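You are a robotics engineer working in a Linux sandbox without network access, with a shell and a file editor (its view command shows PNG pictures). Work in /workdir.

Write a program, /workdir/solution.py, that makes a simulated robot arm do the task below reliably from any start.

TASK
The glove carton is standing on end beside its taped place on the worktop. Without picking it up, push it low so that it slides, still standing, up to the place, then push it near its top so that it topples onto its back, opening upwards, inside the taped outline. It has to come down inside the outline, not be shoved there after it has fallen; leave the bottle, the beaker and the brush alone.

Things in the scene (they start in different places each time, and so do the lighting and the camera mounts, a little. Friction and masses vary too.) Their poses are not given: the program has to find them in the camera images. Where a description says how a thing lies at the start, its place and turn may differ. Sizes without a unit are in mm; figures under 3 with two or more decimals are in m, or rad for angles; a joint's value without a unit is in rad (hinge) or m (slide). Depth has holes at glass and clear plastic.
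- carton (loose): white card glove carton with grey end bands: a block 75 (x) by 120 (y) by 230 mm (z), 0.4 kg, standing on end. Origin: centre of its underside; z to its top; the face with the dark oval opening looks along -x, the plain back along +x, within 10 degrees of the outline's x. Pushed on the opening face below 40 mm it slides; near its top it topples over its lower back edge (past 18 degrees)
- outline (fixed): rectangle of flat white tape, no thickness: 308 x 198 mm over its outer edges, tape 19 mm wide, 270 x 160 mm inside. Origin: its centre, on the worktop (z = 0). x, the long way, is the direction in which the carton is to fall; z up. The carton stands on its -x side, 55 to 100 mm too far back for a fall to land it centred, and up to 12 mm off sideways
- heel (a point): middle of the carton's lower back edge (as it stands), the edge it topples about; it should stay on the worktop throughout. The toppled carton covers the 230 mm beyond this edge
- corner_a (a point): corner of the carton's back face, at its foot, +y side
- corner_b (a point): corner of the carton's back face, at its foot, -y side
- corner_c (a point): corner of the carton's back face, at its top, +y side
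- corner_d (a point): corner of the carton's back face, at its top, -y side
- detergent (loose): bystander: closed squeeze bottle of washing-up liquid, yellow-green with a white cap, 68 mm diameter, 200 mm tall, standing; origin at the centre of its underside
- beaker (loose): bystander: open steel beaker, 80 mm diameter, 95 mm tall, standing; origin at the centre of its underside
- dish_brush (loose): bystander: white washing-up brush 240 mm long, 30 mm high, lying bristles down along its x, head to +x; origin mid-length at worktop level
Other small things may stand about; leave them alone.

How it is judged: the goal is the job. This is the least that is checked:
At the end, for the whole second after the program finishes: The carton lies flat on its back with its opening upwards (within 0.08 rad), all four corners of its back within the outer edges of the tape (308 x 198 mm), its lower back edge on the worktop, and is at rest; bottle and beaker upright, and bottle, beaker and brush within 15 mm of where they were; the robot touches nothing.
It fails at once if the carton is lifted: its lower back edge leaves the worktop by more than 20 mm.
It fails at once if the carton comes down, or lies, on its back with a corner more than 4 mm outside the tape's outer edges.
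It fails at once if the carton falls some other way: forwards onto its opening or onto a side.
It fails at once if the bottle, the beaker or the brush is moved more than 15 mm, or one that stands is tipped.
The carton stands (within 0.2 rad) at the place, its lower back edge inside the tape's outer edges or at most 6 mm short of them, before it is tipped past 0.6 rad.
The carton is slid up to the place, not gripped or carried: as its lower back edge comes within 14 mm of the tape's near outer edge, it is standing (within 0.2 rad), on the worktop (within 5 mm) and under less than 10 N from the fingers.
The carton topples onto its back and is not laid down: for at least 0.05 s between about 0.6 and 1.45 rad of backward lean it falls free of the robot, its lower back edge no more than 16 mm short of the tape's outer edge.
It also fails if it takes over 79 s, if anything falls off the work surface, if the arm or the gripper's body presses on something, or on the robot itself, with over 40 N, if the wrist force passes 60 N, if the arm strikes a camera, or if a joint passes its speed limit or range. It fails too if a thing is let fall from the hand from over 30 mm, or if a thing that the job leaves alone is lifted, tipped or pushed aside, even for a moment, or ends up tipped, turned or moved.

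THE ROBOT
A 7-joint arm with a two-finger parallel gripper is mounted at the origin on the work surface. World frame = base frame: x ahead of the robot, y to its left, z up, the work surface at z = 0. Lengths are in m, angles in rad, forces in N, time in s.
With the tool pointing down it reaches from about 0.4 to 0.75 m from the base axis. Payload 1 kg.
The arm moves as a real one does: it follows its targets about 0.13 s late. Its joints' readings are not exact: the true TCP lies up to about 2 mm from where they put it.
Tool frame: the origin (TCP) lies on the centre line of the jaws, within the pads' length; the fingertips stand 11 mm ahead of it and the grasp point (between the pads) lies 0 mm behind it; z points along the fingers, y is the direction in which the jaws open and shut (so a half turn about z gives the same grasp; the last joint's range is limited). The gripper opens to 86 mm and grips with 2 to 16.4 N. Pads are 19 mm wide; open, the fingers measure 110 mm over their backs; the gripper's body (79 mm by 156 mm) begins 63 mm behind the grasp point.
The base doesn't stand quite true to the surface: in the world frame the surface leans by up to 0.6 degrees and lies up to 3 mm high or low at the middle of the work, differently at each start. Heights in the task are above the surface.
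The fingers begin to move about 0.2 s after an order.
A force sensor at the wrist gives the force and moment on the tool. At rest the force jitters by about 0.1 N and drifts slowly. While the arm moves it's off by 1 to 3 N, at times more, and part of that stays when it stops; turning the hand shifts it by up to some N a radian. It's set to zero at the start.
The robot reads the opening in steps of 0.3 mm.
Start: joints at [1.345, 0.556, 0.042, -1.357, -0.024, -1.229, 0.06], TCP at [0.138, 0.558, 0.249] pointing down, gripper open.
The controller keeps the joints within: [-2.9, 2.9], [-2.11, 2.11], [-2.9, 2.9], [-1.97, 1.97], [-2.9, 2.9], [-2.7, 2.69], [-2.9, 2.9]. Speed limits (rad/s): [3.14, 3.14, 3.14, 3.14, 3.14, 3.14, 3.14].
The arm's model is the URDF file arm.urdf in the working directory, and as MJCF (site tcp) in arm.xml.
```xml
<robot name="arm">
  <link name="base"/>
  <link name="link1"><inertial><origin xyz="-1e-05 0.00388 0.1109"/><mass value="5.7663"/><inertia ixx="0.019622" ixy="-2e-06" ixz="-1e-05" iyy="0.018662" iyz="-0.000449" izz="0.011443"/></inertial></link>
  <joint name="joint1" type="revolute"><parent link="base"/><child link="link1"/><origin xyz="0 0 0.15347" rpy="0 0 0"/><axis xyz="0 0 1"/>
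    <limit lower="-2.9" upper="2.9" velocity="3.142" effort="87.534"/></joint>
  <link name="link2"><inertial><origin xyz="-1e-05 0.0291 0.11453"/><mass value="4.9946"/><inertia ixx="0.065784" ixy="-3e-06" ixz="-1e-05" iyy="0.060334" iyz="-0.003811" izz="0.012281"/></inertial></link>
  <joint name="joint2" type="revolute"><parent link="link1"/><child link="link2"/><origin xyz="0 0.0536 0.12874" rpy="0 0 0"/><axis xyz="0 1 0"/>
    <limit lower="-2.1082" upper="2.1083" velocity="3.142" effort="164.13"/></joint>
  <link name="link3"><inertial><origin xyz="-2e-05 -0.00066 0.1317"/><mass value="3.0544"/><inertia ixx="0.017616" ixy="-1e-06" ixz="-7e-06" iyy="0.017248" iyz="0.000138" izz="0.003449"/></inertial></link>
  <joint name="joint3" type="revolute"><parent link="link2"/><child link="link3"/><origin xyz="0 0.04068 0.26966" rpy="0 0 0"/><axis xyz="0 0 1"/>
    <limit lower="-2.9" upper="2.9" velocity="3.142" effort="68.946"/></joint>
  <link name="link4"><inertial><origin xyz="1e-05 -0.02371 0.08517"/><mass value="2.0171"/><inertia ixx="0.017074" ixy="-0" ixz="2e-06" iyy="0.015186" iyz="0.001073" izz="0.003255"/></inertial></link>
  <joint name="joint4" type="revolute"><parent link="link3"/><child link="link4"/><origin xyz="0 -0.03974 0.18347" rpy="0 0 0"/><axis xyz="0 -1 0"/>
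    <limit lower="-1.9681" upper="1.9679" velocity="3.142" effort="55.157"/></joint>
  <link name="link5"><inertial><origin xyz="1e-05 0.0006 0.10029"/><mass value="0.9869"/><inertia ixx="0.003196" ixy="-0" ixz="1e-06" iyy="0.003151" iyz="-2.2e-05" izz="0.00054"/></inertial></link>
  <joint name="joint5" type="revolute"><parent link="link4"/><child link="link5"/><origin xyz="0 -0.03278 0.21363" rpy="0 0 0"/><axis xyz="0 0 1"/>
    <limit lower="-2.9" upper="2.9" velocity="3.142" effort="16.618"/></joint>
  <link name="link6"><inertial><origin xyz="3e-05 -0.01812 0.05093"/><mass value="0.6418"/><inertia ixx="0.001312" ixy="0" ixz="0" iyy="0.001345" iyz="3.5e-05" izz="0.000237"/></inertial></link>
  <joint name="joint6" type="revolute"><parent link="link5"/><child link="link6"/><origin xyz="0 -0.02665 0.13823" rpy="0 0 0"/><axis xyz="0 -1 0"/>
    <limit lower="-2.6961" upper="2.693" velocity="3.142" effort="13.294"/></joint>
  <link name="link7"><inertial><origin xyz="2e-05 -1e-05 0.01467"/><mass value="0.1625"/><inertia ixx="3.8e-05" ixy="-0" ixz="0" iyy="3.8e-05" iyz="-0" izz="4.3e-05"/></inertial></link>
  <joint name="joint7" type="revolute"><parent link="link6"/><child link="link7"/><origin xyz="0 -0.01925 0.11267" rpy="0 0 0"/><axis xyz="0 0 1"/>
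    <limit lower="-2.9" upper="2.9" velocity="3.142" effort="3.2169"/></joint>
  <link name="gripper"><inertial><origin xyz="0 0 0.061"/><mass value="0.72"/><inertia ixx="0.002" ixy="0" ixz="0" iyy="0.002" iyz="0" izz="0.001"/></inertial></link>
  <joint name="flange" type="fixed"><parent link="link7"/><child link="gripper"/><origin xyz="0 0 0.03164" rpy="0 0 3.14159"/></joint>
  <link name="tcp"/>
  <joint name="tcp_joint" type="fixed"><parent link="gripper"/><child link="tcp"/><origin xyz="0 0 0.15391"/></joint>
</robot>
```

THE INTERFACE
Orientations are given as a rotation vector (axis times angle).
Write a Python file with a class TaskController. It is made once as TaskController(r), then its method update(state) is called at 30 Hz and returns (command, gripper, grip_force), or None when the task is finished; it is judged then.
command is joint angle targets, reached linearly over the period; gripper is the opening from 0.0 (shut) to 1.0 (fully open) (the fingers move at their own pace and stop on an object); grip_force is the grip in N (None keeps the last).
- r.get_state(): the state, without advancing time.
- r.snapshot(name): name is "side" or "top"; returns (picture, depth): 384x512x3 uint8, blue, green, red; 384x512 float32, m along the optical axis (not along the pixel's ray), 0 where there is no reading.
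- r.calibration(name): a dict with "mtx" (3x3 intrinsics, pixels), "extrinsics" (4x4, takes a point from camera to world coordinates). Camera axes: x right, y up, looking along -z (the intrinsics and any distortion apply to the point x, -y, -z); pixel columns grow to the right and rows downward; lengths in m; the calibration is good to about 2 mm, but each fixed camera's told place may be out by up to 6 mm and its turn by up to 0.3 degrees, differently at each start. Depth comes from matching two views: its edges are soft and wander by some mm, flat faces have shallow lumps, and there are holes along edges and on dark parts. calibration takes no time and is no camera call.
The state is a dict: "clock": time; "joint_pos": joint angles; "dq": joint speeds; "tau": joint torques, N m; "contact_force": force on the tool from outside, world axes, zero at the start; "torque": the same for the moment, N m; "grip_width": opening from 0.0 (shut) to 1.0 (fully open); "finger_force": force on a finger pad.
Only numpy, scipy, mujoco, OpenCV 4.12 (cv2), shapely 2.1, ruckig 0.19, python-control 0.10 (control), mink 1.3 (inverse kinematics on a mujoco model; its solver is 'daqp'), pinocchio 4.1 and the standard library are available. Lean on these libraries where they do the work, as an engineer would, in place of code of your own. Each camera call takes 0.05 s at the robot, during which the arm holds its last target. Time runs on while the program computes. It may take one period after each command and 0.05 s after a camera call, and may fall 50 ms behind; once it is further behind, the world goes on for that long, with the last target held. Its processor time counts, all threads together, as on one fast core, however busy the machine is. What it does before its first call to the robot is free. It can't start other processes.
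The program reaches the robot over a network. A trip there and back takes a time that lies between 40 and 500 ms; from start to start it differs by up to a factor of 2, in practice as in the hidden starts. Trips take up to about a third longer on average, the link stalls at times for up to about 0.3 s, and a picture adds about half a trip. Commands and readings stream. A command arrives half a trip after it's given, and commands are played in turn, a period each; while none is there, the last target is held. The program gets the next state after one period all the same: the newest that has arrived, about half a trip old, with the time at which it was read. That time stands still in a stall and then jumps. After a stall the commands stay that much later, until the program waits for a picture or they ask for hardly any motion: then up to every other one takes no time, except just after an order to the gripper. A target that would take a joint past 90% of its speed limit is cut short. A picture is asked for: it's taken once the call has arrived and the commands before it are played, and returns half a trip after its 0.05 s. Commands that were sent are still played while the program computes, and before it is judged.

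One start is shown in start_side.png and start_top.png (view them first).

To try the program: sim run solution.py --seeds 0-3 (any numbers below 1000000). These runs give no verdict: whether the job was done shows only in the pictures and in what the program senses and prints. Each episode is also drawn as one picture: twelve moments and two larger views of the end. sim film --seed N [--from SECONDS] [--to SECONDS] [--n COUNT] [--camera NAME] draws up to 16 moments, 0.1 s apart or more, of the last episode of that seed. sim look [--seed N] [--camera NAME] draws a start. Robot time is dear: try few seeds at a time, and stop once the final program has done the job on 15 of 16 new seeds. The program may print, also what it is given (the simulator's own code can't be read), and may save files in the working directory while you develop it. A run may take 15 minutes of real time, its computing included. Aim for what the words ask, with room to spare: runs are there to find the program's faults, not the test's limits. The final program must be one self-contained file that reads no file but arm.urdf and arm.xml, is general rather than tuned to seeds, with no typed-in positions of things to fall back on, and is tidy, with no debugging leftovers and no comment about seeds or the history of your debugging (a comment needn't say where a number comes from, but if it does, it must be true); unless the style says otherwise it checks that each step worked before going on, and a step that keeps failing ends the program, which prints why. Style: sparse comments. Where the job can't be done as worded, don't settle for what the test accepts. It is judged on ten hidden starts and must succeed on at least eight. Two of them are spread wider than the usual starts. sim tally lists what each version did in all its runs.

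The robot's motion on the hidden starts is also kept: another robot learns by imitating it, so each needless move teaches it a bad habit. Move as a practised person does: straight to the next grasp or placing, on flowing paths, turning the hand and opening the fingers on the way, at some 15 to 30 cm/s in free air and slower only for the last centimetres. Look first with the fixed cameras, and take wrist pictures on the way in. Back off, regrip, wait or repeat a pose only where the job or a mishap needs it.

View /workdir/start_side.png

View /workdir/start_top.png

```bash
cd /workdir; ls -la; cat arm.xml; sim --help; nproc
```

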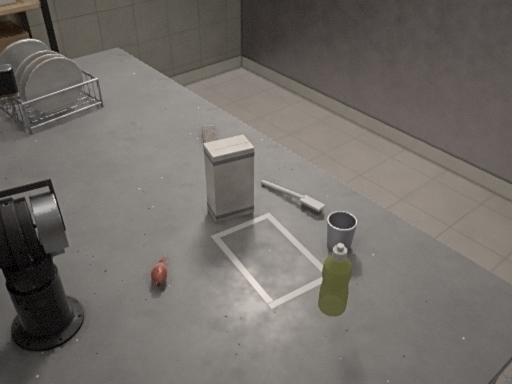

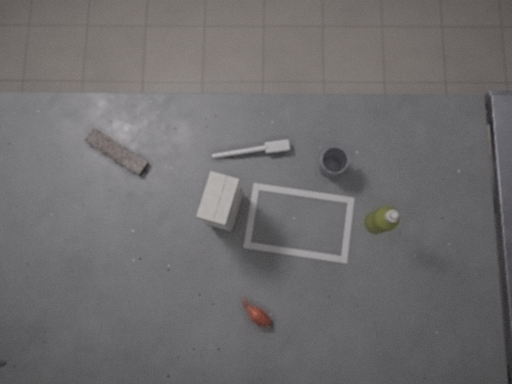

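```text
total 480
drwxr-xr-x  3 agent agent   4096 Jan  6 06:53 .
drwxr-xr-x 23 root  root    4096 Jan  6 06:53 ..
-rw-r--r--  1 agent agent   3485 Jan  1  1970 arm.urdf
-rw-r--r--  1 agent agent   2420 Jan  1  1970 arm.xml
drwxr-xr-x  2 agent agent   4096 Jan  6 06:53 pics
-rw-r--r--  1 agent agent 241688 Jan  1  1970 start_side.png
-rw-r--r--  1 agent agent 225003 Jan  1  1970 start_top.png
<mujoco model="arm">
  <compiler angle="radian" eulerseq="XYZ"/>
  <worldbody>
    <body name="link1" pos="0 0 0.15347" euler="0 0 0">
      <joint name="joint1" axis="0 0 1" range="-2.9 2.9" armature="1.2"/>
      <inertial pos="-1e-05 0.00388 0.1109" mass="5.7663" fullinertia="0.019622 0.018662 0.011443 -2e-06 -1e-05 -0.000449"/>
      <body name="link2" pos="0 0.0536 0.12874" euler="0 0 0">
        <joint name="joint2" axis="0 1 0" range="-2.1082 2.1083" armature="2.99"/>
        <inertial pos="-1e-05 0.0291 0.11453" mass="4.9946" fullinertia="0.065784 0.060334 0.012281 -3e-06 -1e-05 -0.003811"/>
        <body name="link3" pos="0 0.04068 0.26966" euler="0 0 0">
          <joint name="joint3" axis="0 0 1" range="-2.9 2.9" armature="0.602"/>
          <inertial pos="-2e-05 -0.00066 0.1317" mass="3.0544" fullinertia="0.017616 0.017248 0.003449 -1e-06 -7e-06 0.000138"/>
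          <body name="link4" pos="0 -0.03974 0.18347" euler="0 0 0">
            <joint name="joint4" axis="0 -1 0" range="-1.9681 1.9679" armature="0.567"/>
            <inertial pos="1e-05 -0.02371 0.08517" mass="2.0171" fullinertia="0.017074 0.015186 0.003255 -0 2e-06 0.001073"/>
            <body name="link5" pos="0 -0.03278 0.21363" euler="0 0 0">
              <joint name="joint5" axis="0 0 1" range="-2.9 2.9" armature="0.107"/>
              <inertial pos="1e-05 0.0006 0.10029" mass="0.9869" fullinertia="0.003196 0.003151 0.00054 -0 1e-06 -2.2e-05"/>
              <body name="link6" pos="0 -0.02665 0.13823" euler="0 0 0">
                <joint name="joint6" axis="0 -1 0" range="-2.6961 2.693" armature="0.075"/>
                <inertial pos="3e-05 -0.01812 0.05093" mass="0.6418" fullinertia="0.001312 0.001345 0.000237 0 0 3.5e-05"/>
                <body name="link7" pos="0 -0.01925 0.11267" euler="0 0 0">
                  <joint name="joint7" axis="0 0 1" range="-2.9 2.9" armature="0.00458"/>
                  <inertial pos="2e-05 -1e-05 0.01467" mass="0.1625" fullinertia="3.8e-05 3.8e-05 4.3e-05 -0 0 -0"/>
                  <body name="gripper" pos="0 0 0.03164" euler="0 0 3.14159">
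                    <inertial pos="0 0 0.061" mass="0.72" diaginertia="0.002 0.002 0.001"/>
                    <site name="tcp" pos="0 0 0.15391"/>
                  </body>
                </body>
              </body>
            </body>
          </body>
        </body>
      </body>
    </body>
  </worldbody>
</mujoco>usage: sim [-h] {run,look,film,tally} ...

positional arguments:
  {run,look,film,tally}

options:
  -h, --help            show this help message and exit
4
```

```bash
cd /workdir; sim run --help; sim look --help; sim film --help; mkdir -p data; cat > grab.py <<'E'
import numpy as np, pickle, time, os
class TaskController:
    def __init__(s, r):
        s.r=r
        d={}
        d['s0']=r.get_state()
        for n in ('top','side'):
            d[n]=r.snapshot(n); d['c'+n]=r.calibration(n)
            print(n, r.get_state()['clock'])
        for n in ('top','side'):
            d[n+'2']=r.snapshot(n)
        print(d['s0'], d['ctop'], d['cside'])
        pickle.dump(d,open('/workdir/data/%d.pkl'%(time.time()*1000),'wb'))
    def update(s, st): return None
E
sim run grab.py --seeds 0-5; ls data pics
```

```text
usage: sim run [-h] [--seeds SEEDS] [--film] program

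positional arguments:
  program

options:
  -h, --help     show this help message and exit
  --seeds SEEDS
  --film
usage: sim look [-h] [--seed SEED] [--camera CAMERA]

options:
  -h, --help       show this help message and exit
  --seed SEED
  --camera CAMERA
usage: sim film [-h] [--seed SEED] [--from START] [--to STOP] [--n N]
                [--camera CAMERA]

options:
  -h, --help       show this help message and exit
  --seed SEED
  --from START
  --to STOP
  --n N
  --camera CAMERA
seed 0: ran (2.45 s)
  peaks (forces smoothed over 0.04 s; joint_speed as a share of its limit): {'wrist_N': 0.13, 'joint_speed': 0.0}
  printed:
    top 0.2083
    side 0.5
    {'clock': 0.0, 'joint_pos': array([ 1.34453728,  0.55587162,  0.04359056, -1.35714526, -0.02160727,
           -1.22936798,  0.06031309]), 'dq': array([-0.00678161, -0.00147985, -0.00417517,  0.00095729, -0.00151538,
            0.00147531,  0.00049841]), 'tau': array([-2.00896638e-02, -4.02452242e+01, -1.78164072e+00,  1.25550075e+01,
           -6.31273619e-01, -1.15888669e-02,  1.45391776e-02]), 'contact_force': array([0., 0., 0.]), 'torque': array([-0.00152784, -0.00098826, -0.00229811]), 'finger_force': 0.0, 'grip_width': 0.9998363338788869} {'mtx': array([[434.17806229,   0.        , 261.37056265],
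           [  0.        , 434.17806229, 190.40337877],
           [  0.        ,   0.        ,   1.        ]]), 'extrinsics': array([[ 0.01093331,  0.98582015, -0.16744878,  0.40783777],
           [-0.99992758,  0.00993659, -0.00678915, -0.0703379 ],
           [-0.00502901,  0.16751088,  0.9858574 ,  1.29272575],
           [ 0.        ,  0.        ,  0.        ,  1.        ]])} {'mtx': array([[503.3061087 ,   0.        , 260.4866753 ],
           [  0.        , 503.3061087 , 188.65421338],
           [  0.        ,   0.        ,   1.        ]]), 'extrinsics': array([[ 0.73265409,  0.4011167 , -0.5498394 , -0.15675801],
           [-0.68041402,  0.41273033, -0.6055497 , -0.90076916],
           [-0.0159607 ,  0.8177769 ,  0.575314  ,  0.94441299],
           [ 0.        ,  0.        ,  0.        ,  1.        ]])}
seed 1: ran (2.29 s)
  peaks (forces smoothed over 0.04 s; joint_speed as a share of its limit): {'wrist_N': 0.11, 'joint_speed': 0.0}
  printed:
    top 0.1833
    side 0.4333
    {'clock': 0.0, 'joint_pos': array([ 1.34477303,  0.55587816,  0.04364724, -1.35715436, -0.02153846,
           -1.22940227,  0.06029775]), 'dq': array([-0.00725038, -0.00068939, -0.00212756,  0.00206705, -0.00169093,
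            0.00262619,  0.00088162]), 'tau': array([-2.72901276e-01, -4.00096839e+01, -1.82317351e+00,  1.26179409e+01,
           -6.31122820e-01,  8.67292181e-03,  1.42257232e-02]), 'contact_force': array([0., 0., 0.]), 'torque': array([ 0.0022678 , -0.00518863,  0.00153511]), 'finger_force': 0.0, 'grip_width': 0.9998363338788869} {'mtx': array([[434.17806229,   0.        , 261.37056265],
           [  0.        , 434.17806229, 190.40337877],
           [  0.        ,   0.        ,   1.        ]]), 'extrinsics': array([[ 0.01437449,  0.98625237, -0.16461964,  0.41750842],
           [-0.99952758,  0.01864608,  0.02443235, -0.04177005],
           [ 0.02716598,  0.16419067,  0.98605448,  1.27339672],
           [ 0.        ,  0.        ,  0.        ,  1.        ]])} {'mtx': array([[503.3061087 ,   0.        , 260.4866753 ],
           [  0.        , 503.3061087 , 188.65421338],
           [  0.        ,   0.        ,   1.        ]]), 'extrinsics': array([[ 0.75213974,  0.38973631, -0.53140514, -0.13261644],
           [-0.65889966,  0.43042239, -0.61691798, -0.89754777],
           [-0.01170667,  0.8141512 ,  0.58053491,  0.94855921],
           [ 0.        ,  0.        ,  0.        ,  1.        ]])}
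seed 2: ran (2.47 s)
  peaks (forces smoothed over 0.04 s; joint_speed as a share of its limit): {'wrist_N': 1.52, 'joint_speed': 0.01}
  printed:
    top 0.2083
    side 0.5083
    {'clock': 0.0, 'joint_pos': array([ 1.34453927,  0.5670392 ,  0.04388932, -1.36627277, -0.02127582,
           -1.2293299 ,  0.06030213]), 'dq': array([-1.22219352e-03,  1.14220537e-02,  1.66204456e-03, -8.85781535e-03,
            2.80338962e-03, -5.69872170e-04, -1.06723596e-05]), 'tau': array([ 4.05554838e-02, -3.00699971e+01, -1.81426627e+00,  8.87294232e+00,
           -6.18547885e-01, -1.18617737e-01, -2.22510563e-03]), 'contact_force': array([0., 0., 0.]), 'torque': array([ 0.00057114,  0.00297967, -0.00162284]), 'finger_force': 0.0, 'grip_width': 0.9998363338788869} {'mtx': array([[434.17806229,   0.        , 261.37056265],
           [  0.        , 434.17806229, 190.40337877],
           [  0.        ,   0.        ,   1.        ]]), 'extrinsics': array([[ 0.00238032,  0.98565442, -0.16875929,  0.4025451 ],
           [-0.99928807, -0.00400968, -0.03751371, -0.07995632],
           [-0.03765223,  0.16872844,  0.98494316,  1.27212815],
           [ 0.        ,  0.        ,  0.        ,  1.        ]])} {'mtx': array([[503.3061087 ,   0.        , 260.4866753 ],
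           [  0.        , 503.3061087 , 188.65421338],
           [  0.        ,   0.        ,   1.        ]]), 'extrinsics': array([[ 0.75189088,  0.35742773, -0.55399055, -0.15711244],
           [-0.65905976,  0.42957951, -0.61733434, -0.89372085],
           [ 0.01733058,  0.82928093,  0.55856314,  0.94251211],
           [ 0.        ,  0.        ,  0.        ,  1.        ]])}
seed 3: ran (2.62 s)
  peaks (forces smoothed over 0.04 s; joint_speed as a share of its limit): {'wrist_N': 0.17, 'joint_speed': 0.0}
  printed:
    top 0.2417
    side 0.5583
    {'clock': 0.0, 'joint_pos': array([ 1.34427166,  0.55587946,  0.04344919, -1.35714376, -0.02168147,
           -1.22936069,  0.06030384]), 'dq': array([-4.10685525e-03,  2.72915955e-04, -2.78699609e-03,  7.94024637e-04,
           -1.84076724e-03, -2.28895299e-03,  6.71120769e-05]), 'tau': array([ 3.01384620e-01, -4.02307949e+01, -1.63214208e+00,  1.25401632e+01,
           -6.10470307e-01,  1.23329196e-04,  1.79590764e-02]), 'contact_force': array([0., 0., 0.]), 'torque': array([-0.00150932, -0.00209823, -0.00320856]), 'finger_force': 0.0, 'grip_width': 0.9998363338788869} {'mtx': array([[434.17806229,   0.        , 261.37056265],
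           [  0.        , 434.17806229, 190.40337877],
           [  0.        ,   0.        ,   1.        ]]), 'extrinsics': array([[ 0.01488798,  0.99046553, -0.13695393,  0.42075253],
           [-0.99986451,  0.01378546, -0.00899534, -0.07839465],
           [-0.0070216 ,  0.13706929,  0.99053657,  1.30196211],
           [ 0.        ,  0.        ,  0.        ,  1.        ]])} {'mtx': array([[503.3061087 ,   0.        , 260.4866753 ],
           [  0.        , 503.3061087 , 188.65421338],
           [  0.        ,   0.        ,   1.        ]]), 'extrinsics': array([[ 0.76242198,  0.35913524, -0.53827001, -0.14876711],
           [-0.64679107,  0.44782387, -0.6173452 , -0.88767835],
           [ 0.01933974,  0.81882578,  0.57371623,  0.92692092],
           [ 0.        ,  0.        ,  0.        ,  1.        ]])}
seed 4: ran (2.78 s)
  peaks (forces smoothed over 0.04 s; joint_speed as a share of its limit): {'wrist_N': 0.11, 'joint_speed': 0.0}
  printed:
    top 0.275
    side 0.6417
    {'clock': 0.0, 'joint_pos': array([ 1.34470895,  0.55587881,  0.04361739, -1.35714106, -0.02155763,
           -1.22941376,  0.06028805]), 'dq': array([-6.26141664e-03, -1.38236036e-03, -4.54223804e-03,  1.79383694e-03,
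           -2.15108842e-03, -1.34228078e-03, -3.08453431e-05]), 'tau': array([-1.97228673e-01, -4.00205378e+01, -1.76777472e+00,  1.26051791e+01,
           -6.43984998e-01,  2.58862237e-02, -6.35592941e-03]), 'contact_force': array([0., 0., 0.]), 'torque': array([ 0.00595963, -0.00428045,  0.00639996]), 'finger_force': 0.0, 'grip_width': 0.9998363338788869} {'mtx': array([[434.17806229,   0.        , 261.37056265],
           [  0.        , 434.17806229, 190.40337877],
           [  0.        ,   0.        ,   1.        ]]), 'extrinsics': array([[-0.02705051,  0.9864747 , -0.16166615,  0.43128763],
           [-0.99963046, -0.02712863,  0.00172455, -0.06935254],
           [-0.00268455,  0.16165306,  0.986844  ,  1.29978273],
           [ 0.        ,  0.        ,  0.        ,  1.        ]])} {'mtx': array([[503.3061087 ,   0.        , 260.4866753 ],
           [  0.        , 503.3061087 , 188.65421338],
           [  0.        ,   0.        ,   1.        ]]), 'extrinsics': array([[ 0.71930553,  0.41544864, -0.55677822, -0.15835556],
           [-0.69442039,  0.40751147, -0.59305541, -0.88491642],
           [-0.01949055,  0.81322619,  0.58162126,  0.9491487 ],
           [ 0.        ,  0.        ,  0.        ,  1.        ]])}
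seed 5: ran (2.59 s)
  peaks (forces smoothed over 0.04 s; joint_speed as a share of its limit): {'wrist_N': 0.15, 'joint_speed': 0.0}
  printed:
    top 0.225
    side 0.55
    {'clock': 0.0, 'joint_pos': array([ 1.34451768,  0.55586612,  0.04358111, -1.36541798, -0.02162217,
           -1.2292523 ,  0.06028564]), 'dq': array([-0.00555042, -0.00155085, -0.00280429, -0.00064832, -0.00130706,
           -0.00148617, -0.00116973]), 'tau': array([-7.62066261e-02, -4.03148615e+01, -1.75302303e+00,  8.93760508e+00,
           -6.35691556e-01, -3.57011143e-02,  2.09607867e-02]), 'contact_force': array([0., 0., 0.]), 'torque': array([-0.00050366,  0.00134813,  0.00216107]), 'finger_force': 0.0, 'grip_width': 0.9998363338788869} {'mtx': array([[434.17806229,   0.        , 261.37056265],
           [  0.        , 434.17806229, 190.40337877],
           [  0.        ,   0.        ,   1.        ]]), 'extrinsics': array([[-0.00688006,  0.98738193, -0.15820741,  0.41105453],
           [-0.99997226, -0.00724515, -0.00173099, -0.07460999],
           [-0.00285538,  0.15819111,  0.98740438,  1.30248539],
           [ 0.        ,  0.        ,  0.        ,  1.        ]])} {'mtx': array([[503.3061087 ,   0.        , 260.4866753 ],
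           [  0.        , 503.3061087 , 188.65421338],
           [  0.        ,   0.        ,   1.        ]]), 'extrinsics': array([[ 0.75186203,  0.3875389 , -0.53340143, -0.15031985],
           [-0.65904068,  0.41817945, -0.62513305, -0.90672707],
           [-0.01920586,  0.82154705,  0.56981715,  0.95239157],
           [ 0.        ,  0.        ,  0.        ,  1.        ]])}
6 run
data:
1799218418060.pkl
1799218418078.pkl
1799218418101.pkl
1799218418157.pkl
1799218421109.pkl
1799218421207.pkl

pics:
```

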